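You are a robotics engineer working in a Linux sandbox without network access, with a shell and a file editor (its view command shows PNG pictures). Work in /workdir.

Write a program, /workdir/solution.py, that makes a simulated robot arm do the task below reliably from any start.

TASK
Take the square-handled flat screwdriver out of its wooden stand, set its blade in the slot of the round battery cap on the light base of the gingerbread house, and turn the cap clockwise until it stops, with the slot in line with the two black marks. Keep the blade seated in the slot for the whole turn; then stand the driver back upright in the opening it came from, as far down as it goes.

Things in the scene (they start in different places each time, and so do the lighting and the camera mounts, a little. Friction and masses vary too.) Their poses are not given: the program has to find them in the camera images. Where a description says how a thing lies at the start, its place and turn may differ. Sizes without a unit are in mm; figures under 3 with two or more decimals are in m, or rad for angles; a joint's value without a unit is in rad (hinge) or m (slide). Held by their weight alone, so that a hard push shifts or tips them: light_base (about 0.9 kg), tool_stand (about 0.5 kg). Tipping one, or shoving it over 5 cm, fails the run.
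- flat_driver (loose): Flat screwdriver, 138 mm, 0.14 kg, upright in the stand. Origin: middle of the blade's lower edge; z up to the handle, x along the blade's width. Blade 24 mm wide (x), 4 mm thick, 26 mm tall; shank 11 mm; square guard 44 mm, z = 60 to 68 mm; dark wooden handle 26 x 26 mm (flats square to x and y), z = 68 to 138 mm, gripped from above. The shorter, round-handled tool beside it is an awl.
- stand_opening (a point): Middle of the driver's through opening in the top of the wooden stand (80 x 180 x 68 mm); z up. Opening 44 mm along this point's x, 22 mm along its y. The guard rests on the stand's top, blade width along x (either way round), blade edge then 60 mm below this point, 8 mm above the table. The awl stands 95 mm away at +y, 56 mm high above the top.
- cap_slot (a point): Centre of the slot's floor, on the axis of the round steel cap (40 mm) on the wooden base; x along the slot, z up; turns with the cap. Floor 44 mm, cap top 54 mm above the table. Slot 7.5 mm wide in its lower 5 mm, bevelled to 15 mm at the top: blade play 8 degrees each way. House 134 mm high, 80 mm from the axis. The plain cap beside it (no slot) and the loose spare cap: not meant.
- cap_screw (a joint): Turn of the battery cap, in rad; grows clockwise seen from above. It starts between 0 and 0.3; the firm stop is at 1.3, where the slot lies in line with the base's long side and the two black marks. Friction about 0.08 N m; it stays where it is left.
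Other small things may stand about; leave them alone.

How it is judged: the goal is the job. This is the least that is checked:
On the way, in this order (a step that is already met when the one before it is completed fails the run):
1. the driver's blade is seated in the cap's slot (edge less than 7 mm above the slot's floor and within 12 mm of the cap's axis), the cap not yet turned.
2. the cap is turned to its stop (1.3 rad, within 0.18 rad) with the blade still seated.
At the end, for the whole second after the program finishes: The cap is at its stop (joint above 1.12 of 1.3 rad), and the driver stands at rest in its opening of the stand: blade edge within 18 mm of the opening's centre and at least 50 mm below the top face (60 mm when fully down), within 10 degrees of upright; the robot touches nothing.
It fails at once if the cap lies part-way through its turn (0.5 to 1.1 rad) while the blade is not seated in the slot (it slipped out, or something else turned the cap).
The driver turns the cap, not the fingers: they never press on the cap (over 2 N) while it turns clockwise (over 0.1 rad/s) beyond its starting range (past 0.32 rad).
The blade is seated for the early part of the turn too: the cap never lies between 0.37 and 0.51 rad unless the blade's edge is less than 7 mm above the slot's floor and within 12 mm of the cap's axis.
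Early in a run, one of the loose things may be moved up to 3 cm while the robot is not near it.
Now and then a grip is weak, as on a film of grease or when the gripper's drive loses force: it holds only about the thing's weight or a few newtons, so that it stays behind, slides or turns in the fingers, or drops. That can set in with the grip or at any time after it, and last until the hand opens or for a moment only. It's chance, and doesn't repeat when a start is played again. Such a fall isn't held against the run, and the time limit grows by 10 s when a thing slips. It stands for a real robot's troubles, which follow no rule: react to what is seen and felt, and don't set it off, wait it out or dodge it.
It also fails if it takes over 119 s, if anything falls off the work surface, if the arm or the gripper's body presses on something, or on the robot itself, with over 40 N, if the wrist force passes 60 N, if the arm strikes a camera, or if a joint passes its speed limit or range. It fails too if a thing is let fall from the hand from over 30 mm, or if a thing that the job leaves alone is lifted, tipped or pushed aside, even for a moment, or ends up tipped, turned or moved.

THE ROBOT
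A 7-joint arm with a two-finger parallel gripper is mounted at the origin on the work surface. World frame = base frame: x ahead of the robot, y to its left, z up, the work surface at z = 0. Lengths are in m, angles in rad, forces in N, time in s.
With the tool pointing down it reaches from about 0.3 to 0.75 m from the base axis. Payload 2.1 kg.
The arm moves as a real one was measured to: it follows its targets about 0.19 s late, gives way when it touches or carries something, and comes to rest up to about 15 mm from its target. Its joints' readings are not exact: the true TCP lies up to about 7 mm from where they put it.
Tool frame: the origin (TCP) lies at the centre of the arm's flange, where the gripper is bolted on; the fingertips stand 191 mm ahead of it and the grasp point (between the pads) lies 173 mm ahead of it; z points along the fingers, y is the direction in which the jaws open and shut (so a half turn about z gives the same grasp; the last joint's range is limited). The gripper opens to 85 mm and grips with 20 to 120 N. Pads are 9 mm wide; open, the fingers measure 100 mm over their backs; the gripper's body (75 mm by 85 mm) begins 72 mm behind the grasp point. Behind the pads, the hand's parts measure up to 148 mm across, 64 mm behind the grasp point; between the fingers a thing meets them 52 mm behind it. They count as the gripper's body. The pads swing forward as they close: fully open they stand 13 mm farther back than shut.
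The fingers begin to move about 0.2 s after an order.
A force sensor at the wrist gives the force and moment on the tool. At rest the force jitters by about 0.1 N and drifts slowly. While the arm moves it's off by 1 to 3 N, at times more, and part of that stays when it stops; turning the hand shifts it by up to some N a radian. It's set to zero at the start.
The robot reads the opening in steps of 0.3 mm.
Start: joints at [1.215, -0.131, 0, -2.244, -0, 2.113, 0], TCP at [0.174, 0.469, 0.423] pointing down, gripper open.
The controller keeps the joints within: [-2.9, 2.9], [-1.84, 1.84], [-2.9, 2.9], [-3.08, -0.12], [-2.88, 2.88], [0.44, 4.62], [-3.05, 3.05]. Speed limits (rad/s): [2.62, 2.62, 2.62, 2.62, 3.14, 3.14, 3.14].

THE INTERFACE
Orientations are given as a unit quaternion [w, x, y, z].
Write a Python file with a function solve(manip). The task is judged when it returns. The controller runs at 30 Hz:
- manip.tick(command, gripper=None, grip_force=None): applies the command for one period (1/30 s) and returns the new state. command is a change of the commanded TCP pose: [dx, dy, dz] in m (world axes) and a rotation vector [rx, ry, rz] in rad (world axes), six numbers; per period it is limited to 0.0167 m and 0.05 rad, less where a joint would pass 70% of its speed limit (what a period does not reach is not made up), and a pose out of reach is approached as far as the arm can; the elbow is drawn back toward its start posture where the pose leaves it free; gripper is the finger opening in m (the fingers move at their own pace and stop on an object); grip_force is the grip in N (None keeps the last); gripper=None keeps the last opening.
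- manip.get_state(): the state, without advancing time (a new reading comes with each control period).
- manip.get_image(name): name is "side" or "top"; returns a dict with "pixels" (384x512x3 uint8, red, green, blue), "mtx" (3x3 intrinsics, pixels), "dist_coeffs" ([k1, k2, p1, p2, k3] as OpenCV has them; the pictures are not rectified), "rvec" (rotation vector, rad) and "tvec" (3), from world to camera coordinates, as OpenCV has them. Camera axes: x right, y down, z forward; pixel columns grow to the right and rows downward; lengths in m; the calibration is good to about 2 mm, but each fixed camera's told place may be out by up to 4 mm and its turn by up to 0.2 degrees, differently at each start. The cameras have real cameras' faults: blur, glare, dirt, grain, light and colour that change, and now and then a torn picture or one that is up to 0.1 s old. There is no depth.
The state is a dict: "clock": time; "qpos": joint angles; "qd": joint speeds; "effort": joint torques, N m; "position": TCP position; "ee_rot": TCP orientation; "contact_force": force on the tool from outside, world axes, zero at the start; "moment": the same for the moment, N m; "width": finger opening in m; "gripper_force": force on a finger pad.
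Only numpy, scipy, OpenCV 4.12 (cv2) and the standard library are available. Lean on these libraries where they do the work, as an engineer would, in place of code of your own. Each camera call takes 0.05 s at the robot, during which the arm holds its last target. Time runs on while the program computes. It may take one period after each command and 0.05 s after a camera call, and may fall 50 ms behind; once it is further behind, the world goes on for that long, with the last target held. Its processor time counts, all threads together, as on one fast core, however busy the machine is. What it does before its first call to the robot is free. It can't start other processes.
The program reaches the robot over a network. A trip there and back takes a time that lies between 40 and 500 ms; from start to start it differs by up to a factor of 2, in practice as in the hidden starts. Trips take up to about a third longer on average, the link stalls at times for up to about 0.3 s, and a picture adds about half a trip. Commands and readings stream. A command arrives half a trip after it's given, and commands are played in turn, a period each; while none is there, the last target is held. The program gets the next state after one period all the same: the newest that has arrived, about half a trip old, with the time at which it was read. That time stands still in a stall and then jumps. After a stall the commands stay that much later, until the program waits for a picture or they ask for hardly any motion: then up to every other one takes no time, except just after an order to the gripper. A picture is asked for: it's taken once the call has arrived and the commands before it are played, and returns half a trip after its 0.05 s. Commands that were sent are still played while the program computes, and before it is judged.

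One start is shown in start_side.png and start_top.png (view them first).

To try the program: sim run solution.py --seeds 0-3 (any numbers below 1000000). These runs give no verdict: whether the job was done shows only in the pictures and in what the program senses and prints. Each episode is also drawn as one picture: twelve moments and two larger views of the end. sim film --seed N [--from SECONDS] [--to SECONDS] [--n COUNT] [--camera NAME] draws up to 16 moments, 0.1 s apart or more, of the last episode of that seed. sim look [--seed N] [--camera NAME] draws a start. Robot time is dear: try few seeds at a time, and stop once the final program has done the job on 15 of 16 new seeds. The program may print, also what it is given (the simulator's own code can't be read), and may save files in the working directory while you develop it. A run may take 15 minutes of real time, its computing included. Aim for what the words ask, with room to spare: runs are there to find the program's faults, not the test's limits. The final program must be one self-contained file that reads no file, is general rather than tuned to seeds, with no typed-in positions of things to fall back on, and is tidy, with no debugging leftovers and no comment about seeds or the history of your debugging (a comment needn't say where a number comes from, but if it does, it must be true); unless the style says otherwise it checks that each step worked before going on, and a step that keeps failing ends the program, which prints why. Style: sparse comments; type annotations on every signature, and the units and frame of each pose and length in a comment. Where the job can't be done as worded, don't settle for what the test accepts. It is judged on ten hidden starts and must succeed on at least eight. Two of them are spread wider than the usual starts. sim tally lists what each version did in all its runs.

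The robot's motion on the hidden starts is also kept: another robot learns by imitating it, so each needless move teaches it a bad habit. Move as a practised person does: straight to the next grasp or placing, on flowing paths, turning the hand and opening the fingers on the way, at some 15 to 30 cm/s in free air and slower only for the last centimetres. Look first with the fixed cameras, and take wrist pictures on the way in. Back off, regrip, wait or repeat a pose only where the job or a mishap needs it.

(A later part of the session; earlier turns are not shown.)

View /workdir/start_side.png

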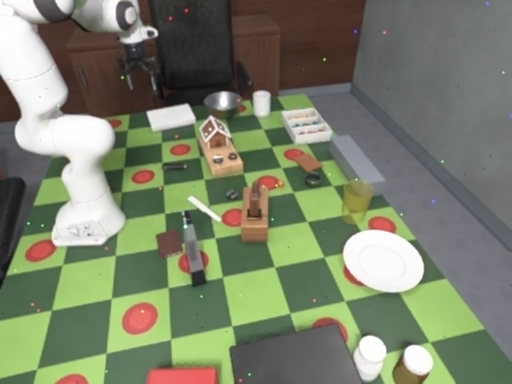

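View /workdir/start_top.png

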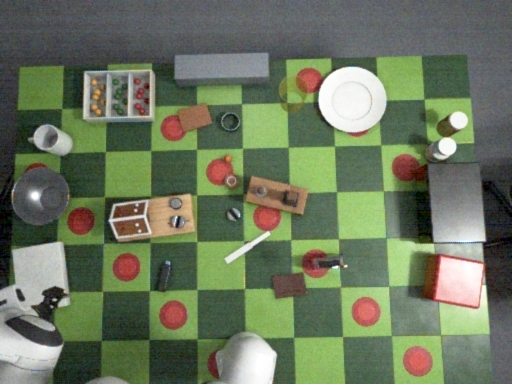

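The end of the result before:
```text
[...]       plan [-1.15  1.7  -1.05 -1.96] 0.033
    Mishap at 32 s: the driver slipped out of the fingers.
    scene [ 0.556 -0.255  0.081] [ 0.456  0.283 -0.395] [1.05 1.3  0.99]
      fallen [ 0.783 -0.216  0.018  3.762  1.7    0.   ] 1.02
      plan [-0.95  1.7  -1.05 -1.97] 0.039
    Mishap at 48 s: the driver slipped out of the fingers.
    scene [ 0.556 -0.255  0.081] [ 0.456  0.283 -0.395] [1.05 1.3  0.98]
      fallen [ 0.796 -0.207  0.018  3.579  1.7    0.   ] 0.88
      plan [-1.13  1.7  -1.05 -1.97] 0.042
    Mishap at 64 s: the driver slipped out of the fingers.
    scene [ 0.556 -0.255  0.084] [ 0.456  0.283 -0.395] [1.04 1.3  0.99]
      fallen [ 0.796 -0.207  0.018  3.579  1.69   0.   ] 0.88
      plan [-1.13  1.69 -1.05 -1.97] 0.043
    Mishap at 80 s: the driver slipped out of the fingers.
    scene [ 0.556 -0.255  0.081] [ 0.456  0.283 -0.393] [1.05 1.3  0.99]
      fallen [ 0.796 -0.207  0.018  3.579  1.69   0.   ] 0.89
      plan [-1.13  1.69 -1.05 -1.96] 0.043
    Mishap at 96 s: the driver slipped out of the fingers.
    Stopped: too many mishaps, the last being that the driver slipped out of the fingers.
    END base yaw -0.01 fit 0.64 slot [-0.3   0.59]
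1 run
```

```bash
cd /workdir && wc -l solution.py && sed -n 1,420p solution.py
```

```bash
cd /workdir && sed -n 420,1100p solution.py
```

```text
1050 solution.py
"""Turn the battery cap of the gingerbread house's light base with the flat driver.

Units are m, rad, N and s. The world frame is the robot's base frame.
A pose is (x, y, z, yaw, lean, roll): a thing's origin in the world frame (m) and its ZYZ Euler angles (rad).
"""
from __future__ import annotations

from typing import Any, Callable, NamedTuple, Sequence

import cv2
import numpy as np
from scipy.ndimage import convolve1d
from scipy.spatial import ConvexHull
from scipy.spatial.transform import Rotation

Array = np.ndarray
Score = Callable[[Array], Array]
Test = Callable[[], bool]

RATE = 30  # Hz
UP = np.array([0.0, 0.0, 1.0])

# Heights in m, world frame.
BASE_TOP, SLOT_FLOOR, CAP_TOP, STAND_TOP = 0.038, 0.044, 0.054, 0.068
STOWED, CARRY = 0.008, 0.165  # of the blade edge: in the stand; on the way, over house and awl
LYING = 0.0175  # of the grip point, with the driver on the table

DRIVER_LENGTH, GRIP_HEIGHT = 0.138, 0.098  # m, driver frame, from the blade edge
GRASP_POINT = 0.173  # m, tool frame, along z
CAP_STOP, BLADE_PLAY = 1.3, 0.2  # rad; the play includes the give of the pads
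LYING_LEAN = 1.69  # rad from upright, resting on guard and handle end
OPEN, NARROW = 0.062, 0.046  # m between the pads
GRIP_FORCE, DRIVER_WEIGHT = 80.0, 1.4  # N
FAST, SLOW = 0.28, 0.04  # m/s


class Failure(Exception):
    """Ends the program."""


class Mishap(Exception):
    """Ends a step; the job goes on from wherever the driver now is."""


def wrap(angle: float, period: float) -> float:
    return (angle + period / 2) % period - period / 2


def level(yaw: float) -> Array:
    """Level unit vector, world frame."""
    return np.array([np.cos(yaw), np.sin(yaw), 0.0])


def at(pose: Array, height: float) -> Array:
    """The point at `height` over a pose or point; m, world frame."""
    return np.array([pose[0], pose[1], height])


def pose_of(x: float, y: float, z: float = 0.0, yaw: float = 0.0, lean: float = 0.0, roll: float = 0.0) -> Array:
    return np.array([x, y, z, yaw, lean, roll])


def attitude(poses: Array) -> Rotation:
    return Rotation.from_euler("ZYZ", poses[..., 3:])


def place(points: Array, poses: Array) -> Array:
    """Own-frame points (n, 3) under poses (k, 6) to world points (k, n, 3); m."""
    return points @ attitude(poses).as_matrix().transpose(0, 2, 1) + poses[:, None, :3]


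def lattice(*axes: Sequence[float]) -> Array:
    return np.stack(np.meshgrid(*axes, indexing="ij"), -1).reshape(-1, len(axes))


def span(reach: float, step: float) -> Array:
    n = round(reach / step)
    return np.arange(-n, n + 1) * step


# ---------------------------------------------------------------- edge models


class Shape:
    """Weighted edge samples and the convex solids that may hide them; m, in the thing's own frame."""

    def __init__(self) -> None:
        self.points = np.zeros((0, 3))
        self.tangents = np.zeros((0, 3))
        self.weights = np.zeros(0)
        self.solids: list[Array] = []

    def line(self, a: Array, b: Array, weight: float) -> None:
        if weight:
            length = np.linalg.norm(b - a)
            n = max(1, round(length / 0.008))
            self.points = np.vstack([self.points, a + (np.arange(n)[:, None] + 0.5) / n * (b - a)])
            self.tangents = np.vstack([self.tangents, np.tile((b - a) / length, (n, 1))])
            self.weights = np.r_[self.weights, np.full(n, weight * length / n)]

    def loop(self, corners: Array, weight: float = 1.0) -> Shape:
        for a, b in zip(corners, np.roll(corners, -1, 0)):
            self.line(a, b, weight)
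        return self

    def solid(self, corners: Array) -> Shape:
        self.solids.append(np.unique(ConvexHull(corners).equations.round(6), axis=0))
        return self

    def prism(self, outline: Array, z0: float, z1: float, top: float = 0, foot: float = 0, sides: float = 0) -> Shape:
        low, high = outline + z0 * UP, outline + z1 * UP
        for a, b in zip(low, high):
            self.line(a, b, sides)
        return self.loop(high, top).loop(low, foot).solid(np.vstack([low, high]))

    def clearance(self, pose: Array, points: Array) -> Array:
        """Distance (m, a lower bound) of world points from the solids under a pose; negative inside."""
        own = attitude(pose).inv().apply(points - pose[:3])
        return np.min([(own @ planes[:, :3].T + planes[:, 3]).max(1) for planes in self.solids], 0)

    def visible(self, eye: Array) -> Array:
        seen = np.ones(len(self.points), bool)
        ray = eye - self.points
        for planes in self.solids:
            depth = self.points @ planes[:, :3].T + planes[:, 3] + 0.0005
            rate = ray @ planes[:, :3].T
            cross = -depth / np.where(np.abs(rate) < 1e-9, 1e-9, rate)
            enter = np.where(rate < 0, cross, 0).max(1)
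            leave = np.where(rate >= 0, cross, 1).min(1)
            seen &= np.maximum(enter, 0) >= leave
        return seen


def rect(x0: float, x1: float, y0: float, y1: float) -> Array:
    return np.array([[x0, y0, 0], [x1, y0, 0], [x1, y1, 0], [x0, y1, 0]])


def centred(width: float, depth: float) -> Array:
    return rect(-width / 2, width / 2, -depth / 2, depth / 2)


def disc(x: float, y: float, radius: float) -> Array:
    return np.array([[x, y, 0] + radius * level(a) for a in np.arange(14) * np.pi / 7])


# m, base frame: origin on the table under the cap's axis, y toward the house.
BASE_OUTLINE = rect(-0.035, 0.085, -0.045, 0.195)
ROOF = np.array([[0.025 + x, y, z] for x, z in ((-0.057, 0.082), (0, 0.138), (0.057, 0.082)) for y in (0.074, 0.186)])
ROOF_PANELS = [np.array([[0.025 + side * 0.0058, 0.0846, 0.1304], [0.025 + side * 0.0452, 0.0846, 0.087],
                         [0.025 + side * 0.0452, 0.1756, 0.087], [0.025 + side * 0.0058, 0.1756, 0.1304]])
               for side in (-1, 1)]
BASE = (Shape().prism(BASE_OUTLINE, 0, BASE_TOP, top=1, foot=0.5, sides=0.5)
        .prism(disc(0, 0, 0.0204), BASE_TOP, CAP_TOP, top=2, foot=1)
        .prism(disc(0.06, 0, 0.0145), BASE_TOP, 0.051, top=1.5)
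        .prism(rect(-0.011, 0.061, 0.094, 0.166), BASE_TOP, 0.085, foot=0.5)
        .loop(ROOF_PANELS[0]).loop(ROOF_PANELS[1]).solid(np.vstack(ROOF_PANELS) - 0.001 * UP))

# m, stand frame: origin on the table under the opening's centre, y toward the awl.
STAND_OUTLINE = rect(-0.040, 0.040, -0.045, 0.135)
GUARD, HANDLE = centred(0.044, 0.044), centred(0.026, 0.026)
OPENING = centred(0.044, 0.022) + STAND_TOP * UP


def bare_stand() -> Shape:
    return (Shape().prism(STAND_OUTLINE, 0, STAND_TOP, top=1, foot=0.5, sides=0.5)
            .prism(disc(0, 0.095, 0.018), STAND_TOP, 0.071, top=1)
            .prism(disc(0, 0.095, 0.010), 0.071, 0.124))


STAND = (bare_stand().prism(GUARD, STAND_TOP, 0.076, top=0.3, foot=0.4)
         .prism(HANDLE, 0.076, STOWED + DRIVER_LENGTH, top=0.3, sides=0.3))
EMPTY_STAND, EMPTY_OPENING = bare_stand().loop(OPENING), Shape().loop(OPENING)


def driver_from_side(blade: float) -> Shape:
    return (Shape().prism(GUARD, 0.060, 0.068, top=0.3, foot=1, sides=1)
            .prism(HANDLE, 0.068, DRIVER_LENGTH, top=0.3, sides=0.5)
            .loop(rect(-0.012, 0.012, 0, 0.026)[:, [0, 2, 1]], blade))


# m, driver frame: origin on the blade edge, z up the handle, x along the blade's width.
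STOWED_FROM_SIDE, HELD_FROM_SIDE = driver_from_side(blade=0), driver_from_side(blade=2)
STOWED_FROM_TOP = Shape().prism(GUARD, 0.060, 0.068, top=1, foot=1).prism(HANDLE, 0.068, DRIVER_LENGTH, top=1, sides=1)
# m, driver frame, but with the origin at the grip point.
FALLEN = (Shape().prism(GUARD, 0.060 - GRIP_HEIGHT, 0.068 - GRIP_HEIGHT, top=0.7, foot=1, sides=1)
          .prism(HANDLE, 0.068 - GRIP_HEIGHT, DRIVER_LENGTH - GRIP_HEIGHT, top=1, sides=1)
          .prism(centred(0.010, 0.010), 0.026 - GRIP_HEIGHT, 0.060 - GRIP_HEIGHT, sides=0.7)
          .prism(centred(0.024, 0.005), -GRIP_HEIGHT, 0.026 - GRIP_HEIGHT, top=0.7, foot=0.7, sides=0.7))
# m: the lying driver from above, x from the grip point toward the handle's end.
FALLEN_OUTLINES = [rect(-0.030, 0.040, -0.013, 0.013), rect(-0.038, -0.030, -0.022, 0.022),
                   rect(-0.090, -0.038, -0.005, 0.005)]

# m, tool frame, from the grasp point: fingers opened to NARROW, knuckles, body and wrist.
HAND = np.vstack([lattice([-x, 0, x], [-y, y] if z > -0.05 else [-y, 0, y], [z]) for x, y, z in (
    (0.005, 0.030, 0.016), (0.008, 0.032, 0), (0.012, 0.036, -0.02), (0.018, 0.052, -0.042), (0.02, 0.066, -0.064),
    (0.037, 0.055, -0.08), (0.037, 0.042, -0.11), (0.037, 0.042, -0.14), (0.045, 0.045, -0.18), (0.055, 0.055, -0.23),
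    (0.06, 0.06, -0.28))])


# ---------------------------------------------------------------- vision


def edge_field(pixels: Array) -> Array:
    """Colour gradient as a doubled-angle vector: saturated (channels 0, 1) and peaked (2, 3)."""
    img = cv2.GaussianBlur(pixels.astype(np.float32), (0, 0), 0.6)
    add = np.ones((1, 3), np.float32)
    brightness = cv2.blur(cv2.transform(img, add / 3), (27, 27)) + 4.0
    img = cv2.transform(img, np.array([[0.33, 0.34, 0.33], [1, -1, 0], [0.3, 0.3, -0.6]], np.float32))
    gx = cv2.Scharr(img, cv2.CV_32F, 1, 0, scale=1 / 32)
    gy = cv2.Scharr(img, cv2.CV_32F, 0, 1, scale=1 / 32)
    xx, yy, xy = (cv2.transform(a * b, add) for a, b in ((gx, gx), (gy, gy), (gx, gy)))
    power = xx + yy
    knee = 3 * np.median(power[::4, ::4]) + (0.05 * brightness) ** 2
    soft = power + knee
    sharp = np.sqrt(soft * knee) * (1 + power / knee) ** 0.15
    return cv2.merge([(xx - yy) / soft, 2 * xy / soft, (xx - yy) / sharp, 2 * xy / sharp])


def sample(image: Array, uv: Array) -> Array:
    return cv2.remap(image, uv.astype(np.float32), None, cv2.INTER_LINEAR)


class View:
    def __init__(self, shot: dict[str, Any]) -> None:
        self.pixels = np.asarray(shot["pixels"])
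        self.mtx = np.asarray(shot["mtx"], float)
        self.dist = np.asarray(shot["dist_coeffs"], float)
        self.rot = cv2.Rodrigues(np.asarray(shot["rvec"], float))[0]  # world frame to camera frame
        self.eye = -self.rot.T @ np.asarray(shot["tvec"], float).ravel()  # m, world frame
        self.edges = edge_field(self.pixels)
        self.heed = np.ones(self.pixels.shape[:2], np.float32)

    def project(self, points: Array) -> Array:
        """World points (m) to pixels, without the Jacobians that cv2.projectPoints spends its time on."""
        cam = (points - self.eye) @ self.rot.T
        x, y = cam[..., 0] / cam[..., 2], cam[..., 1] / cam[..., 2]
        k1, k2, p1, p2, k3 = self.dist
        r2 = x * x + y * y
        gain = 1 + r2 * (k1 + r2 * (k2 + r2 * k3))
        u = x * gain + 2 * p1 * x * y + p2 * (r2 + 2 * x * x)
        v = y * gain + 2 * p2 * x * y + p1 * (r2 + 2 * y * y)
        return np.stack([self.mtx[0, 0] * u + self.mtx[0, 2], self.mtx[1, 1] * v + self.mtx[1, 2]], -1)

    def keep_news(self, earlier: Sequence[View], known: Sequence[tuple[Shape, Array]], skip: Array) -> None:
        """Fade the edges of earlier pictures and of posed shapes; drop those within `skip` (m, world frame)."""
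        now = self.edges[..., :2]
        power = cv2.blur((now * now).sum(2), (3, 3)) + 0.02
        shared = np.max([cv2.blur((now * view.edges[..., :2]).sum(2), (3, 3)) for view in earlier], 0)
        self.heed = 1 - 0.7 * np.clip(shared / power, 0, 1)
        for shape, pose in known:
            points = shape.points[shape.visible(attitude(pose).inv().apply(self.eye - pose[:3]))]
            for u, v in self.project(place(points, pose[None])[0]).round().astype(int):
                cv2.circle(self.heed, (u, v), 2, 0.3, -1)
        cv2.fillConvexPoly(self.heed, cv2.convexHull(self.project(skip).round().astype(np.int32)), 0)
        self.edges = self.edges * self.heed[..., None]


def matcher(shape: Shape, view: View, near: Array, peaked: float = 0.0) -> Score:
    """How well the shape's edges fit the picture, for poses close to `near`."""
    turn = attitude(near)
    seen = shape.visible(turn.inv().apply(view.eye - near[:3]))
    points = shape.points[seen]
    world = turn.apply(points) + near[:3]
    along = view.project(world + 0.001 * turn.apply(shape.tangents[seen])) - view.project(world)
    twice = 2 * np.arctan2(along[:, 1], along[:, 0])
    weight = shape.weights[seen] * np.linalg.norm(along, axis=1)
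    probe = -np.c_[np.cos(twice), np.sin(twice)] * (weight / weight.sum())[:, None]
    probe = np.c_[(1 - peaked) * probe, peaked * probe]

    def score(poses: Array) -> Array:
        return np.einsum("mnk,nk->m", sample(view.edges, view.project(place(points, poses))), probe)

    return score


def climb(score: Score, start: Array, step: Array, levels: int) -> tuple[Array, float]:
    moves = lattice(*[(0, -s, s) if s else (0,) for s in step])
    best, value = start, 0.0
    for halving in range(levels):
        for _ in range(4):
            trials = best + moves / 2 ** halving
            values = score(trials)
            best, value = trials[values.argmax()], float(values.max())
            if values.argmax() == 0:
                break
    return best, value


def scan(score: Score, start: Array, reach: float, turn: float = 0.0) -> tuple[Array, float]:
    """Best pose, and its fit, within about `reach` (m, level) and `turn` (rad, yaw) of `start`."""
    trials = start + lattice(span(reach, 0.003), span(reach, 0.003), [0], span(turn, 0.05), [0], [0])
    return climb(score, trials[score(trials).argmax()], pose_of(0.0015, 0.0015, yaw=0.02 if turn else 0), 3)


def candidates(view: View, outlines: Sequence[Array], height: float, count: int) -> list[Array]:
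    """Poses, anywhere in reach, at which these rectangles, the first of wood, show at `height` (m, world frame)."""
    cell = 0.004  # m
    xs, ys = np.arange(0.08, 0.92, cell), np.arange(-0.72, 0.72, cell)  # m, world frame
    uv = view.project(lattice(xs, ys, [height]).reshape(len(xs), len(ys), 3).transpose(1, 0, 2))
    flat, heed = sample(view.pixels, uv), sample(view.heed, uv)
    edges = cv2.GaussianBlur(edge_field(flat)[..., :2] * heed[..., None], (0, 0), 0.8)
    red, green, _ = cv2.split(cv2.GaussianBlur(flat.astype(np.float32), (0, 0), 1.0))
    warm = cv2.blur(np.clip(12 * (red - green) / (red + green + 6), -1, 1) * np.minimum(2 * heed, 1), (5, 5))
    centre = outlines[0].mean(0)
    rim = Shape()
    for outline in outlines:
        rim.loop(outline - centre)
    every = 1 + len(rim.points) // 70
    points, tangents = rim.points[::every], rim.tangents[::every]
    wood = 0.6 * Shape().loop(outlines[0] - centre).points[::3 * every]
    pad = int(np.linalg.norm(points, axis=1).max() / cell) + 2
    h, w = len(ys) - 2 * pad, len(xs) - 2 * pad
    half_turns = (0, np.pi) if len(outlines) == 1 else (0,)
    yaws = np.arange(80 // len(half_turns)) * np.pi / 40
    maps = np.zeros((len(yaws), h, w), np.float32)
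    for total, yaw in zip(maps, yaws):
        across = edges @ level(2 * yaw)[:2].astype(np.float32) / len(points)
        sides = across, -across
        turn = Rotation.from_rotvec(yaw * UP)
        rim_cells, wood_cells = (np.round(turn.apply(p)[:, :2] / cell).astype(int) + pad for p in (points, wood))
        for (i, j), tangent in zip(rim_cells, tangents):
            total += sides[int(abs(tangent[0]) > 0.5)][j:j + h, i:i + w]
        total += sum(warm[j:j + h, i:i + w] for i, j in wood_cells) * (0.25 / len(wood) / len(outlines))
    found = []
    for _ in range(count):
        k, j, i = np.unravel_index(maps.argmax(), maps.shape)
        maps[np.arange(k - 2, k + 3) % len(yaws), max(j - 3, 0):j + 4, max(i - 3, 0):i + 4] = -np.inf
        for yaw in yaws[k] - np.array(half_turns):
            origin = [xs[i + pad], ys[j + pad], 0] - Rotation.from_rotvec(yaw * UP).apply(centre)
            found.append(pose_of(*origin, yaw))
    return found


def find(shape: Shape, outline: Array, height: float, top: View, side: View, last: Array | None) -> tuple[Array, float]:
    """Pose as the top camera has it, and the summed fit in both cameras; close to the `last` pose, if given."""
    best, best_fit = np.zeros(6), -np.inf
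    for source in (top, side):
        guesses = (candidates(source, [outline], height, 5) if last is None
                   else [scan(matcher(shape, source, last), last, 0.04, 0.15)[0]])
        for pose in guesses:
            pose, fit = climb(matcher(shape, top, pose), pose, pose_of(0.003, 0.003, yaw=0.03), 2)
            fit += climb(matcher(shape, side, pose), pose, pose_of(0.003, 0.003), 2)[1]
            if fit > best_fit:
                best, best_fit = pose, fit
        if best_fit > 1.0:
            break
    return climb(matcher(shape, top, best, 1.0), best, pose_of(0.001, 0.001, yaw=0.01), 3)[0], best_fit


class Sighting(NamedTuple):
    offset: Array  # m, world frame: level, to be added to the expected pose
    found: bool
    moved: bool


def track(shape: Shape, view: View, expected: Array) -> Sighting:
    """Look for a thing at its expected pose and a few cm around it."""
    score = matcher(shape, view, expected, 0.2)
    pose, fit = scan(score, expected, 0.039)
    fit_unmoved = score(expected + lattice(*[span(0.002, 0.001)] * 2, *[[0]] * 4)).max()
    offset = scan(matcher(shape, view, pose, 1.0), pose, 0)[0] - expected
    moved = bool(fit > 1.25 * fit_unmoved)
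    print("  track", np.round(offset[:2] * 1e3, 1), round(fit, 2), round(fit_unmoved, 2), moved)  # DEV
    if fit < 0.35 or not (moved or np.linalg.norm(offset) < 0.006):
        return Sighting(np.zeros(6), False, False)
    return Sighting(offset, True, moved)


def slot_yaw(base: Array, turn: float | Array) -> float | Array:
    """Yaw of the slot (rad, world frame) with the cap's joint at `turn` (rad)."""
    return base[3] - np.pi / 2 + CAP_STOP - turn


def read_slot(top: View, base: Array) -> tuple[float, float]:
    """The cap's joint angle (rad), and the share of the cap's contrast that such a slot explains."""
    turns = np.arange(-0.3, 1.7, 0.02)
    points = lattice(np.linspace(-0.013, 0.013, 9), np.linspace(-0.010, 0.010, 13), [CAP_TOP - 0.002])
    poses = np.array([pose_of(*base[:3], yaw) for yaw in slot_yaw(base, turns)])
    grey = sample(top.pixels.astype(np.float32), top.project(place(points, poses))).mean(2).reshape(-1, 9, 13)
    share = grey.mean(1).var(1) / (grey.var((1, 2)) + 1)
    return float(turns[share.argmax()]), float(share.max())


def opening_covered(shape: Shape, view: View, stand: Array) -> bool:
    near = stand + pose_of(0, 0, STOWED)
    driver = scan(matcher(shape, view, near), near, 0.009)[1]
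    empty = scan(matcher(EMPTY_OPENING, view, stand), stand, 0)[1]
    print("  covered", round(driver, 2), round(empty, 2))  # DEV
    return driver > empty - 0.2


class Scene:
    """Poses of base, stand and stowed driver, between the two cameras' estimates."""

    def __init__(self, top: View, side: View, last: Scene | None = None) -> None:
        self.top, self.side = top, side
        base, base_fit = find(BASE, BASE_OUTLINE, BASE_TOP, top, side, last and last.base)
        stand, stand_fit = find(STAND, STAND_OUTLINE, STAND_TOP, top, side, last and last.stand)
        self.fit = min(base_fit, stand_fit)
        self.turn, self.turn_fit = read_slot(top, base)
        on_base, on_stand = matcher(BASE, side, base, 0.7), matcher(STAND, side, stand, 0.7)
        gap = scan(lambda d: on_base(base + d) + on_stand(stand + d), np.zeros(6), 0.018)[0]
        self.top_bias = -gap * pose_of(0.5, 0.4)  # m, world frame: what each camera adds to a pose
        self.side_bias = gap + self.top_bias
        near = stand + pose_of(0, 0, STOWED)
        above, aside = matcher(STOWED_FROM_TOP, top, near, 0.5), matcher(STOWED_FROM_SIDE, side, near, 0.2)
        driver = scan(lambda p: above(p) + 0.5 * aside(p + gap), near, 0.009, 0.15)[0]
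        self.base, self.stand, self.driver = base - self.top_bias, stand - self.top_bias, driver - self.top_bias

    def update_base(self, top: View) -> None:
        offset, found, _ = track(BASE, top, self.base + self.top_bias)
        self.base = self.base + offset
        turn, fit = read_slot(top, self.base + self.top_bias)
        if found and fit > 0.9:
            self.turn = turn

    def sight(self, shape: Shape, side: View, pose: Array) -> tuple[Array, float]:
        """Level offset (m, world frame) of the upright driver from a pose, and the fit."""
        expected = pose + self.side_bias
        score = matcher(shape, side, expected, 0.3)
```

```text
        score = matcher(shape, side, expected, 0.3)
        seen, fit = scan(lambda p: score(p) - (np.linalg.norm(p - expected, axis=1) / 0.03) ** 2, expected, 0.009)
        print("  sight", np.round(attitude(pose).inv().apply((seen - expected)[:3]) * 1e3, 1), round(fit, 2))  # DEV
        return (seen - expected)[:3], fit

    def clearance(self, points: Array) -> Array:
        """Distance (m) of world points from the base, the house, the empty stand and the awl."""
        return np.minimum(BASE.clearance(self.base, points), EMPTY_STAND.clearance(self.stand, points))

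    def room_for_hand(self, point: Array, yaw: float, lean: float) -> float:
        """Clearance (m) of the hand on its last stretch to a grasp point (m, world frame)."""
        points = np.vstack([HAND - back * UP for back in (0, 0.02, 0.04)])
        return float(self.clearance(point + hand_rotation(yaw, lean).apply(points)).min())

    def fallen_driver(self, tops: Sequence[View], sides: Sequence[View]) -> tuple[Array, float]:
        """Pose of the driver's grip point, wherever it lies or leans, and the fit; given pictures from before."""
        for view, earlier, bias in ((self.top, tops, self.top_bias), (self.side, sides, self.side_bias)):
            base, stand = self.base + bias, self.stand + bias
            view.keep_news(earlier, [(BASE, base), (EMPTY_STAND, stand)], place(ROOF, base[None])[0])

        def both(near: Array) -> Score:
            above, aside = matcher(FALLEN, self.top, near, 0.3), matcher(FALLEN, self.side, near, 0.3)

            def score(poses: Array) -> Array:
                lying = np.exp(-((poses[:, 2] - LYING) / 0.005) ** 2 - ((poses[:, 4] - LYING_LEAN) / 0.1) ** 2)
                buried = self.clearance(poses[:, :3]) < 0.006
                return above(poses + self.top_bias) + aside(poses + self.side_bias) + 0.1 * lying - buried

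            return score

        guesses = []
        for flat in candidates(self.top, FALLEN_OUTLINES, LYING + 0.008, 16):
            ray = self.top.eye - at(flat, LYING + 0.008)
            line = at(flat, LYING + 0.008) + np.outer(np.arange(-1, 12) * 0.008, ray / ray[2]) - self.top_bias[:3]
            for lean, roll in lattice(LYING_LEAN + np.array([-0.6, -0.3, 0, 0.3]), [0, np.pi / 2]):
                guesses.append(np.array([pose_of(*point, flat[3], lean, roll) for point in line]))
        for lean in span(0.6, 0.2):
            in_slot = pose_of(*self.base[:2], SLOT_FLOOR, slot_yaw(self.base, self.turn) + np.pi / 2, lean, np.pi / 2)
            guesses.append(in_slot[None] + pose_of(*attitude(in_slot).apply(GRIP_HEIGHT * UP)))
        rated = []
        for poses in guesses:
            values = both(poses[len(poses) // 3])(poses)
            rated.append((poses[values.argmax()], values.max()))
        step = pose_of(0.003, 0.003, 0.003, 0.06, 0.08)
        rated = [climb(both(pose), pose, step, 2) for pose, _ in sorted(rated, key=lambda r: -r[1])[:8]]
        pose = max(rated, key=lambda r: r[1])[0]
        return climb(both(pose), pose, step / 2, 3)


# ---------------------------------------------------------------- arm

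# Modified Denavit-Hartenberg rows: a (m), d (m), alpha (rad).
LINKS = ((0, 0.333, 0), (0, 0, -np.pi / 2), (0, 0.316, np.pi / 2), (0.0825, 0, np.pi / 2),
         (-0.0825, 0.384, -np.pi / 2), (0, 0, np.pi / 2), (0.088, 0.107, np.pi / 2))
JOINT_LOW = np.array([-2.9, -1.84, -2.9, -3.08, -2.88, 0.44, -3.05])  # rad
JOINT_HIGH = np.array([2.9, 1.84, 2.9, -0.12, 2.88, 4.62, 3.05])  # rad
JOINT_STIFFNESS = np.diag([40.0, 30, 50, 25, 35, 25, 10])  # N m/rad
TCP_STIFFNESS = np.diag([400.0, 400, 400, 15, 15, 15])  # N/m and N m/rad
JOINT_FRICTION = np.array([0.7, 0.9, 0.45, 0.7, 0.5, 0.6, 0.3])  # N m
ELBOW_RETURN = 0.0235  # per period
HAND_DOWN = Rotation.from_matrix([[0, 1, 0], [1, 0, 0], [0, 0, -1]])  # world frame, jaws along x
STRAIGHT_LEVER = (GRASP_POINT + GRIP_HEIGHT) * UP  # m, tool frame: blade edge in a straight grip


def reading_error(pos: Array) -> Array:
    """Usual offset of the true hand from its reading at `pos`, inward and clockwise; m, world frame."""
    bearing = np.arctan2(pos[1], pos[0])
    return -0.0057 * level(bearing) - 0.0028 * level(bearing + np.pi / 2)


def hand_rotation(yaw: float, lean: float) -> Rotation:
    """World frame: the jaws lie level along `yaw` and the hand leans about them (rad)."""
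    return Rotation.from_euler("ZX", [yaw, lean]) * HAND_DOWN


def follow(q: Array, pos: Array, rot: Rotation) -> tuple[Array, Array, Array]:
    """Joint step (rad) toward a TCP pose (m, world frame), with the Jacobian and its inverse."""
    frame, axes, origins = np.eye(4), [], []
    for (a, d, alpha), angle in zip(LINKS, q):
        ca, sa, c, s = np.cos(alpha), np.sin(alpha), np.cos(angle), np.sin(angle)
        frame = frame @ [[c, -s, 0, a], [s * ca, c * ca, -sa, -d * sa], [s * sa, c * sa, ca, d * ca], [0, 0, 0, 1]]
        axes.append(frame[:3, 2])
        origins.append(frame[:3, 3])
    jac = np.c_[np.cross(axes, frame[:3, 3] - np.array(origins)), axes].T
    inverse = jac.T @ np.linalg.inv(jac @ jac.T + 1e-5 * np.eye(6))
    error = np.r_[pos - frame[:3, 3], (rot * Rotation.from_matrix(frame[:3, :3].T)).as_rotvec()]
    step = inverse @ error - ELBOW_RETURN * q[2] * (np.eye(7) - inverse @ jac)[2]
    return step / max(1.0, np.abs(step).max() / 0.2), jac, inverse


class Leg(NamedTuple):
    pos: Array  # m, world frame: the blade edge
    yaw: float  # rad, world frame: the jaws' axis, not wrapped
    speed: float = FAST  # m/s
    spin: float = 1.1  # rad/s
    lean: float = 0.0  # rad: the driver from upright, about the jaws' axis


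class Arm:
    """Steers the driver's blade edge: the real one when it is held, else where a straight grip would put it."""

    def __init__(self, manip: Any) -> None:
        self.manip = manip
        self.state = manip.get_state()
        self.q = np.array(self.state["qpos"])  # rad, as the commands ask
        self.sent = np.array(self.state["position"]), self.tcp()[1]  # commanded TCP pose: m, world frame
        self.lever = STRAIGHT_LEVER  # m, tool frame
        self.bend = 0.0  # rad: the hand's lean less the driver's
        self.pos, self.yaw, self.lean = self.edge(), self.jaws_yaw(), 0.0  # wanted, as in Leg
        self.trim = np.zeros(3)  # m, world frame: cancels the error at rest
        self.sliding = np.zeros(7)  # the way each joint last moved, -1 to 1
        self.lead = np.zeros(6)  # m and rad, world frame: target offset that overcomes friction and loads
        self.push = 0.0  # N, downward at the blade edge
        self.load = 0.0  # N
        self.opening = OPEN  # m
        self.delay = 0.8  # s from a command to the reading that shows it

    def tcp(self) -> tuple[Array, Rotation]:
        """Best estimate of the TCP's pose: m, world frame."""
        pos = np.array(self.state["position"])
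        return pos + reading_error(pos), Rotation.from_quat(self.state["ee_rot"], scalar_first=True)

    def edge(self) -> Array:
        """Measured blade edge: m, world frame."""
        pos, rot = self.tcp()
        return pos + rot.apply(self.lever)

    def jaws_yaw(self) -> float:
        x, y, _ = self.tcp()[1].apply([0, 1, 0])
        return float(np.arctan2(y, x))

    def force(self) -> Array:
        return np.array(self.state["contact_force"])

    def empty(self) -> bool:
        return self.state["width"] < 0.018

    def firm(self) -> bool:
        return 0.018 <= self.state["width"] < 0.030 and self.state["gripper_force"] > 0.4 * GRIP_FORCE

    def look(self, camera: str) -> View:
        before = self.state["clock"]
        shot = self.manip.get_image(camera)
        self.state = self.manip.get_state()
        self.delay = float(np.clip((self.delay + self.state["clock"] - before + 0.1) / 2, 0.4, 1.1))
        return View(shot)

    def step(self, pos: Array, yaw: float, lean: float) -> None:
        self.pos, self.yaw, self.lean = pos, yaw, lean
        hand = hand_rotation(yaw, lean + self.bend)
        lever = hand.apply(self.lever)
        target = pos + self.trim - lever - reading_error(pos - lever)
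        dq, jac, inverse = follow(self.q, target, hand)
        self.q = self.q + dq
        self.sliding = np.clip(self.sliding + dq / 0.003, -1, 1)
        force = (self.load - self.push) * UP
        torque = JOINT_FRICTION * self.sliding + jac.T @ np.r_[force, np.cross(lever, force)]
        lead = jac @ np.linalg.solve(JOINT_STIFFNESS + jac.T @ TCP_STIFFNESS @ jac, torque)
        self.lead += 0.25 * (lead - self.lead)
        shift = target + self.lead[:3] - self.sent[0]
        turn = (Rotation.from_rotvec(self.lead[3:]) * hand * self.sent[1].inv()).as_rotvec()
        command = np.r_[shift, turn]
        # Within the controller's limits, so that nothing of a command is lost.
        command /= max(1.0, np.linalg.norm(shift) / 0.016, np.linalg.norm(turn) / 0.048,
                       np.abs(inverse @ command).max() / 0.05)
        self.sent = self.sent[0] + command[:3], Rotation.from_rotvec(command[3:]) * self.sent[1]
        self.state = self.manip.tick(command, gripper=self.opening, grip_force=GRIP_FORCE)

    def glide(self, *legs: Leg, until: Test | None = None, blend: float = 0.5) -> bool:
        """Flow through the legs, rounding the corners over `blend` (s); True if `until` cut it short."""
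        knots, times = [np.r_[self.pos, self.yaw, self.lean]], [0.0]
        for leg in legs:
            knots.append(np.r_[leg.pos, leg.yaw, leg.lean])
            change = knots[-1] - knots[-2]
            times.append(times[-1] + max(np.linalg.norm(change[:3]) / leg.speed, abs(change[3]) / leg.spin,
                                         abs(change[4]) / 0.7, 1 / RATE))
        half = round(blend * RATE / 2)
        clock = np.arange(-half + 1, times[-1] * RATE + half + 1) / RATE
        path = np.stack([np.interp(clock, times, column) for column in np.transpose(knots)], 1)
        # Bow the path around the arm's own column, and draw it in where height shortens the reach.
        radius = np.hypot(path[:, 0], path[:, 1])
        inner = min(0.36, *(np.hypot(knot[0], knot[1]) for knot in knots))  # m, world frame
        outer = 0.088 + np.sqrt(0.705 ** 2 - (path[:, 2] + 0.045) ** 2)  # m, world frame
        path[:, :2] *= (np.clip(radius, inner, outer) / radius)[:, None]
        window = np.hanning(2 * half + 3)[1:-1]
        for row in convolve1d(path, window / window.sum(), axis=0, mode="nearest"):
            self.step(row[:3], row[3], row[4])
            if until and until():
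                return True
        return False

    def hold(self, seconds: float, until: Test | None = None) -> bool:
        for _ in range(round(seconds * RATE)):
            self.step(self.pos, self.yaw, self.lean)
            if until and until():
                return True
        return False

    def retrim(self, trim: Array) -> None:
        """Change the trim (m, world frame) without moving; the next move takes up the difference."""
        self.pos, self.trim = self.pos + self.trim - trim, trim

    def correct(self) -> None:
        """At rest in free air: trim out the present error."""
        print("  error", np.round((self.edge() - self.pos) * 1e3, 1))  # DEV
        self.retrim(self.trim - np.clip(self.edge() - self.pos, -0.012, 0.012))

    def attach(self, lever: Array, bend: float) -> None:
        """Set where the driver lies in the hand (m, tool frame; rad) without moving."""
        self.pos = self.pos + hand_rotation(self.yaw, self.lean + self.bend).apply(lever - self.lever)
        self.lean += self.bend - bend
        self.lever, self.bend = lever, bend

    def take(self, edge: Array, lean: float) -> None:
        """Book a driver just gripped with its edge (m, world frame) and lean (rad) so; the jaws centre it."""
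        pos, hand = self.tcp()
        axis = hand.apply(UP)
        hand_lean = np.arctan2(axis @ level(self.yaw + np.pi / 2), -axis[2])
        self.attach(hand.inv().apply(edge - pos) * [1, 0, 1], hand_lean - lean)
        self.load = DRIVER_WEIGHT

    def slid_to(self, height: float) -> None:
        """Book a slide along the handle: the resting blade edge is really at `height` (m, world frame)."""
        self.attach(self.lever + self.tcp()[1].inv().apply((height - self.edge()[2]) * UP), self.bend)

    def let_go(self, opening: float) -> None:
        self.opening, self.load, self.push = opening, 0.0, 0.0
        self.attach(STRAIGHT_LEVER, 0.0)

    def margin(self, *stops: tuple[Array, float, float]) -> float:
        """Least room (rad) to the joint limits on a path through (grasp point in m, world frame; yaw; hand lean)."""
        lean = self.lean + self.bend
        here = self.pos + hand_rotation(self.yaw, lean).apply(GRASP_POINT * UP - self.lever), self.yaw, lean
        knots = [np.r_[stop] for stop in (here, *stops)]
        q, room = self.q, np.inf
        for row in np.vstack([np.linspace(a, b, 24) for a, b in zip(knots, knots[1:])]):
            if room < 0:
                break
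            hand = hand_rotation(row[3], row[4])
            q = q + follow(q, row[:3] - hand.apply(GRASP_POINT * UP), hand)[0]
            room = min(room, (q - JOINT_LOW).min(), (JOINT_HIGH - q).min(), -0.5 - q[3])
        return float(room)


# ---------------------------------------------------------------- job


def nearest_yaw(yaw: float, near: float, spot: Array, spare: float = 0.0) -> float:
    """`yaw` plus half turns (rad): closest to `near`, with `spare` clockwise left in the last joint over `spot`."""
    options = yaw + np.pi * np.arange(-3, 4)
    last_joint = np.arctan2(spot[1], spot[0]) - options - np.pi / 2
    options = options[(last_joint > -2.8) & (last_joint + spare < 2.8)]
    return float(options[np.abs(options - near).argmin()])


class Job:
    def __init__(self, manip: Any) -> None:
        self.arm = Arm(manip)
        self.parked = Leg(self.arm.pos, self.arm.yaw)
        self.scene = self.survey()
        self.tops, self.sides = [self.scene.top], [self.scene.side]  # pictures with the driver in the stand
        self.driver_in = "stand"  # or "hand", or "nowhere known"
        self.handled = self.turn_tried = self.turned = False
        self.home = self.parked  # where the held driver goes back to
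        self.picked_up = False  # the driver is held as it was found after a fall
        self.blade_yaw = 0.0  # rad from the jaws' axis

    def survey(self, last: Scene | None = None) -> Scene:
        for _ in range(6):
            scene = Scene(self.arm.look("top"), self.arm.look("side"), last)
            print("scene", np.round(scene.base[[0, 1, 3]], 3), np.round(scene.stand[[0, 1, 3]], 3), np.round([scene.fit, scene.turn, scene.turn_fit], 2))  # DEV
            if scene.fit > 0.8:
                return scene
        raise Failure("the base and the stand cannot be made out in the pictures")

    def check_held(self) -> None:
        arm = self.arm
        if arm.empty():
            over_stand = np.linalg.norm((arm.edge() - self.scene.stand[:3])[:2]) < 0.03
< truncated lines 280-329 >
...   arm.opening = 0.0
        arm.hold(0.1)
        top, side = arm.look("top"), arm.look("side")
        scene.update_base(top)
        self.tops.append(top)
        self.handled = True
        self.make_firm()
        arm.take(at(scene.driver, STOWED), 0.0)
        self.driver_in, self.picked_up, self.blade_yaw = "hand", False, 0.0
        # Closing drew the driver along the jaws to where the hand truly is.
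        jaws = level(yaw)
        drawn = scene.sight(STOWED_FROM_SIDE, side, pose_of(*arm.edge(), yaw))[0] @ jaws
        self.home = Leg(at(scene.stand, STOWED) - 0.7 * drawn * jaws, yaw + wrap(scene.stand[3] - yaw, np.pi))

    def carry_to_cap(self) -> Array:
        """Ends just over the slot; returns the aim (m, world frame) that the side camera gives."""
        arm, scene = self.arm, self.scene
        if scene.turn < 0.45:
            turn = float(np.clip(scene.turn, 0.03, 0.22))  # rad: seating must not drive the cap past its start range
        else:
            turn = scene.turn if self.turn_tried else 0.15  # rad: misread, so the middle of the start range
        yaw = nearest_yaw(slot_yaw(scene.base, turn), arm.yaw, scene.base, CAP_STOP + 2 * BLADE_PLAY)
        hover = CAP_TOP + 0.022  # m, world frame
        arm.glide(Leg(at(arm.pos, STAND_TOP + 0.03), arm.yaw, 0.16), Leg(at(arm.pos, CARRY), arm.yaw),
                  Leg(at(scene.base, CARRY), yaw), Leg(at(scene.base, hover + 0.03), yaw, 0.2),
                  Leg(at(scene.base, hover), yaw, 0.08), until=arm.empty)
        self.check_held()
        for _ in range(3):
            side = arm.look("side")
            cap, found, moved = track(BASE, side, scene.base + scene.side_bias)
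            if found:
                break
        firm = arm.firm() or arm.hold(0.4, arm.firm)
        self.check_held()
        if not firm:
            raise Mishap("the grip has gone weak")
        self.sides.append(side)
        if moved:
            scene.base, cap = scene.base + cap, np.zeros(6)
        blade, fit = scene.sight(HELD_FROM_SIDE, side, pose_of(*arm.edge(), yaw))
        arm.correct()
        return scene.base[:3] + np.clip(2 * (fit - 0.15), 0, 0.5) * (cap[:3] - blade)

    def seat(self, aim: Array) -> None:
        """Lower the blade at `aim` (m, world frame); where it lands on the cap, try beside it."""
        arm = self.arm
        yaw, rest = arm.yaw, arm.force()
        across = level(yaw + np.pi / 2)
        offsets = list(np.copysign(1, (aim - self.scene.base[:3]) @ across) * np.array([0.008, -0.008, 0.015, -0.015]))
        offset, last = 0.0, np.inf  # m: across the slot; height of the previous landing, world frame

        def seated() -> bool:
            return abs(arm.edge()[2] - SLOT_FLOOR) < 0.0035 and (arm.force() - rest)[2] > 3

        for _ in range(6):
            spot = aim + offset * across
            arm.glide(Leg(at(arm.pos, max(arm.pos[2], CAP_TOP + 0.012)), yaw, 0.08),
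                      Leg(at(spot, CAP_TOP + 0.008), yaw, SLOW), Leg(at(spot, SLOT_FLOOR), yaw, SLOW), blend=0.3)
            arm.push = 7.0
            done = arm.hold(arm.delay + 1.1, seated)
            print("  seat", offset, done, "vs aim", np.round(attitude(pose_of(0, 0, 0, yaw)).inv().apply(arm.edge() - at(aim, SLOT_FLOOR)) * 1e3, 1), np.round(arm.force() - rest, 1))  # DEV
            if done:
                return
            self.check_held()
            height = arm.edge()[2]
            if height < SLOT_FLOOR - 0.0035 and offset == 0:  # in the slot, and the fingers slid down the handle
                arm.slid_to(SLOT_FLOOR)
                arm.glide(Leg(at(arm.pos, SLOT_FLOOR), yaw, SLOW))
                return
            arm.push = 0.0
            on_bevel = height < CAP_TOP - 0.0025
            if not SLOT_FLOOR < height < CAP_TOP + 0.004 or (on_bevel and abs(height - last) < 0.001):
                arm.slid_to(CAP_TOP if height > CAP_TOP else SLOT_FLOOR)
                raise Mishap("the handle slid in the fingers")
            last = height
            if on_bevel:
                offset += np.copysign(0.004, (arm.force() - rest) @ across)
            elif offsets:
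                offset = offsets.pop(0)
            else:
                break
        raise Mishap("the blade did not find the slot")

    def turn(self) -> None:
        arm = self.arm
        free = arm.state["moment"][2]
        stop = slot_yaw(self.scene.base, CAP_STOP)
        end = arm.yaw - wrap(arm.yaw - stop - 0.7, np.pi) - 0.7 - BLADE_PLAY
        spot = at(arm.edge(), SLOT_FLOOR)
        running: list[float] = []
        self.turn_tried = True

        def left() -> float:
            return wrap(arm.jaws_yaw() - end, 2 * np.pi)

        def at_stop() -> bool:
            torque = arm.state["moment"][2] - free
            if 0.15 < left() < 0.7:
                running.append(torque)
            return left() < 0.12 and torque > (np.median(running) if running else 0.1) + 0.06

        for _ in range(4):
            arm.glide(Leg(spot, end + 0.02, SLOW, 0.7), Leg(spot, end - 0.2, SLOW, 0.05),
                      until=lambda: at_stop() or not arm.firm())
            if arm.firm():
                break
            # The blade has to stay in the slot, so the grip is renewed there, with the push kept up.
            gave_at = end + left()
            arm.hold(arm.delay)
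            if arm.state["width"] > 0.028:
                arm.glide(Leg(arm.pos, gave_at, SLOW, 0.7))
            self.make_firm()
            arm.slid_to(SLOT_FLOOR)
            arm.glide(Leg(spot, arm.yaw, SLOW))
        self.turned = at_stop() or arm.hold(arm.delay, at_stop)
        print("  stop", self.turned, np.median(running).round(3), round(left(), 3), np.round((arm.edge() - spot) * 1e3, 1))  # DEV
        if abs(arm.edge()[2] - SLOT_FLOOR) > 0.004:
            arm.slid_to(SLOT_FLOOR)

    def homes(self, bend: float) -> list[tuple[float, float]]:
        """Yaws (rad, world frame) at which the blade fits the opening, each with the bent hand's room (m) there."""
        scene = self.scene
        yaws = scene.stand[3] + self.blade_yaw + np.pi * np.arange(-2, 3)
        rooms = [scene.room_for_hand(at(scene.stand, STOWED + GRIP_HEIGHT), yaw, bend) for yaw in yaws]
        return [(yaw, room) for yaw, room in zip(yaws, rooms) if room > 0.005]

    def plan_pick(self, pose: Array) -> tuple[Array, float, float, float, float]:
        """Grasp point (m, world frame), jaws' yaw, driver's lean, bend and yaw at the stand (rad) for a fallen driver.

        The hand leans toward the handle's end here and, with the driver upright, the other way at the stand.
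        """
        arm, scene = self.arm, self.scene
        at_stand = at(scene.stand, STOWED + GRIP_HEIGHT)
        plans = []
        # Limits on the bend (rad); shifts of the grasp point along the handle and back along the fingers (m).
        for most, shift, back, half_turns in lattice([0.8, 1.05, 1.22, 1.4], [0, -0.008, 0.014], [0.004, 0.009],
                                                     range(-3, 3)):
            yaw, lean = pose[3] + np.pi / 2 + half_turns * np.pi, pose[4] * (-1) ** half_turns
            bend = -float(np.clip(lean, -most, most))
            point = pose[:3] + attitude(pose).apply(shift * UP) - hand_rotation(yaw, lean + bend).apply(back * UP)
            room = scene.room_for_hand(point, yaw, lean + bend)
            if room < -0.002 or abs(yaw - arm.yaw) > 1.5 * np.pi:
                continue
            for home, room_there in self.homes(bend):
                swing = abs(yaw - arm.yaw) + abs(home - yaw)
                if swing < 2.5 * np.pi:
                    cost = abs(most - 1.05) + 5 * (abs(shift) + back) + 0.03 * swing - 60 * min(room, room_there, 0.008)
                    plans.append((cost, (point, yaw, lean, bend, home)))
        plans.sort(key=lambda entry: entry[0])
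        for _, (point, yaw, lean, bend, home) in plans[:80]:
            if arm.margin((point, yaw, lean + bend), (at_stand + CARRY * UP, home, bend), (at_stand, home, bend)) > 0.12:
                print("  plan", np.round([yaw, lean, bend, home], 2), round(scene.room_for_hand(point, yaw, lean + bend), 3))  # DEV
                return point, yaw, lean, bend, home
        raise Failure("the fallen driver lies where the hand cannot take it and stand it up")

    def retrieve(self) -> None:
        """Look for the driver with the arm out of the way, and pick it up from where it fell."""
        arm = self.arm
        arm.glide(Leg(at(arm.pos, max(arm.pos[2], 0.12)), arm.yaw, lean=arm.lean), self.parked)
        arm.retrim(np.zeros(3))
        scene = self.scene = self.survey(self.scene)
        self.turned = self.turned or (scene.turn > CAP_STOP - 0.1 and scene.turn_fit > 0.9)
        if opening_covered(STOWED_FROM_TOP, scene.top, scene.stand + scene.top_bias):
            self.driver_in, self.handled = "stand", False
            return
        pose, fit = scene.fallen_driver(self.tops, self.sides)
        print("  fallen", np.round(pose, 3), round(fit, 2))  # DEV
        if fit < 0.55:
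            raise Mishap("the driver is nowhere to be seen")
        self.blade_yaw = np.pi / 2 - pose[5]
        point, yaw, lean, bend, home = self.plan_pick(pose)
        hand_lean = lean + bend
        inward = hand_rotation(yaw, hand_lean).apply(UP)
        grip = point + GRIP_HEIGHT * inward
        over = grip - 0.06 * inward
        arm.opening = NARROW
        arm.glide(Leg(at(over, 0.11), yaw, lean=hand_lean), Leg(over, yaw, 0.15, lean=hand_lean))
        arm.hold(arm.delay + 0.2)
        arm.correct()
        rest = arm.force()

        def blocked() -> bool:
            return np.linalg.norm(arm.force() - rest) > 8

        arm.glide(Leg(grip - 0.045 * inward, yaw, 0.06, lean=hand_lean), Leg(grip, yaw, SLOW, lean=hand_lean),
                  until=blocked)
        arm.opening = 0.0
        arm.hold(arm.delay + 0.4)
        self.make_firm()
        arm.take(pose[:3] - attitude(pose).apply(GRIP_HEIGHT * UP), lean)
        self.driver_in, self.picked_up, self.home = "hand", True, Leg(at(scene.stand, STOWED), home)

    def carry_to_stand(self) -> list[Leg]:
        """The way up from wherever the driver is, and over to just above the opening."""
        arm = self.arm
        arm.push = 0.0
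        arm.retrim(np.zeros(3))
        yaw = arm.yaw
        legs = []
        if self.turn_tried and np.linalg.norm(arm.edge() - at(self.scene.base, SLOT_FLOOR)) < 0.03:
            yaw += 0.9 * BLADE_PLAY  # off the slot's walls
            legs.append(Leg(arm.pos, yaw, SLOW, 0.7))
        return legs + [Leg(arm.pos + 0.02 * UP, yaw, 0.08, lean=arm.lean),
                       Leg(at(arm.pos, max(CARRY, arm.pos[2] + 0.02)), yaw, lean=arm.lean),
                       Leg(at(self.home.pos, CARRY), self.home.yaw),
                       Leg(at(self.home.pos, STAND_TOP + 0.02), self.home.yaw, 0.2)]

    def stow(self) -> None:
        arm, scene = self.arm, self.scene
        aim, yaw = self.home.pos, self.home.yaw
        way = self.carry_to_stand()
        if self.picked_up:
            arm.glide(*way, until=arm.empty)
            self.check_held()
            arm.hold(arm.delay + 0.2)
            arm.correct()
            way = [Leg(at(aim, STAND_TOP + 0.01), yaw, SLOW)]
        along, across = level(scene.stand[3]), level(scene.stand[3] + np.pi / 2)

        def caught() -> bool:
            return np.linalg.norm((arm.edge() - aim)[:2]) < 0.03 and arm.force()[2] > 6

        for offset in (0 * across, 0.006 * across, -0.006 * across, 0.013 * across, -0.013 * across,
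                       0.01 * along, -0.01 * along):
            spot = aim + offset
            way = way or [Leg(at(spot, arm.pos[2]), yaw, SLOW)]
            arm.glide(*way, Leg(at(spot, STOWED - 0.004), yaw, 0.03 if offset.any() else 0.06),
                      until=lambda: arm.empty() or caught())
            arm.hold(arm.delay + 1.0, lambda: arm.edge()[2] < STOWED + 0.003 or arm.empty())
            self.check_held()
            print("  stow", np.round((arm.edge() - aim) * 1e3, 1), np.round(arm.force(), 1))  # DEV
            if arm.edge()[2] < STOWED + 0.018 or self.guard_is_down():
                self.release()
                return
            arm.glide(Leg(at(arm.pos, arm.edge()[2] + 0.012), yaw, 0.1), blend=0.3)
            arm.hold(arm.delay + 0.5, lambda: arm.force()[2] < 3)
            way = []
        if self.picked_up:
            self.blade_yaw = np.pi / 2 - self.blade_yaw
            for home, _ in self.homes(arm.bend):
                if abs(home - yaw) < 2 and arm.margin((at(aim, STOWED + GRIP_HEIGHT), home, arm.bend)) > 0.12:
                    self.home = Leg(aim, home)
        raise Mishap("the blade did not go into the opening")

    def guard_is_down(self) -> bool:
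        """The hand stopped high: tell a handle that slid in the fingers from a blade that is caught."""
        arm, scene = self.arm, self.scene
        side = arm.look("side")
        down, caught = (scene.sight(STOWED_FROM_SIDE, side, pose_of(*at(arm.edge(), z), scene.stand[3]))[1]
                        for z in (STOWED, arm.edge()[2]))
        return down > caught + 0.15 or arm.edge()[2] < STOWED + 0.018

    def release(self) -> None:
        arm = self.arm
        height = arm.edge()[2]
        if height > STOWED + 0.006:
            arm.glide(Leg(at(arm.pos, height - 0.003), arm.yaw, 0.1), blend=0.3)
        arm.let_go(OPEN)
        arm.hold(0.3)
        if self.picked_up:
            back = arm.pos - 0.07 * hand_rotation(arm.yaw, arm.lean).apply(UP)
            arm.glide(Leg(back, arm.yaw, 0.15, lean=arm.lean))
        self.driver_in, self.handled = "stand", True

    def advance(self) -> bool:
        """Do the next part of the job; True once it is done."""
        if self.driver_in == "hand":
            self.stow()
        elif self.driver_in != "stand":
            self.retrieve()
        elif not self.inspect_stand():
            self.driver_in = "nowhere known"
            raise Mishap("the driver is not in the stand")
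        elif self.turned:
            return True
        else:
            self.grasp()
            self.seat(self.carry_to_cap())
            self.turn()
            self.stow()
            if not self.turned:
                raise Mishap("the cap's stop was not felt")
        return False

    def run(self) -> None:
        last = ""
        for _ in range(6):
            try:
                while not self.advance():
                    pass
                return
            except Mishap as mishap:
                last = str(mishap)
                print(f"Mishap at {self.arm.state['clock']:.0f} s: {last}.")
        raise Failure(f"too many mishaps, the last being that {last}")


def solve(manip: Any) -> None:
    try:
        Job(manip).run()
        print("Done: the cap is at its stop and the driver is back in the stand.")
    except Failure as failure:
        print(f"Stopped: {failure}.")
```

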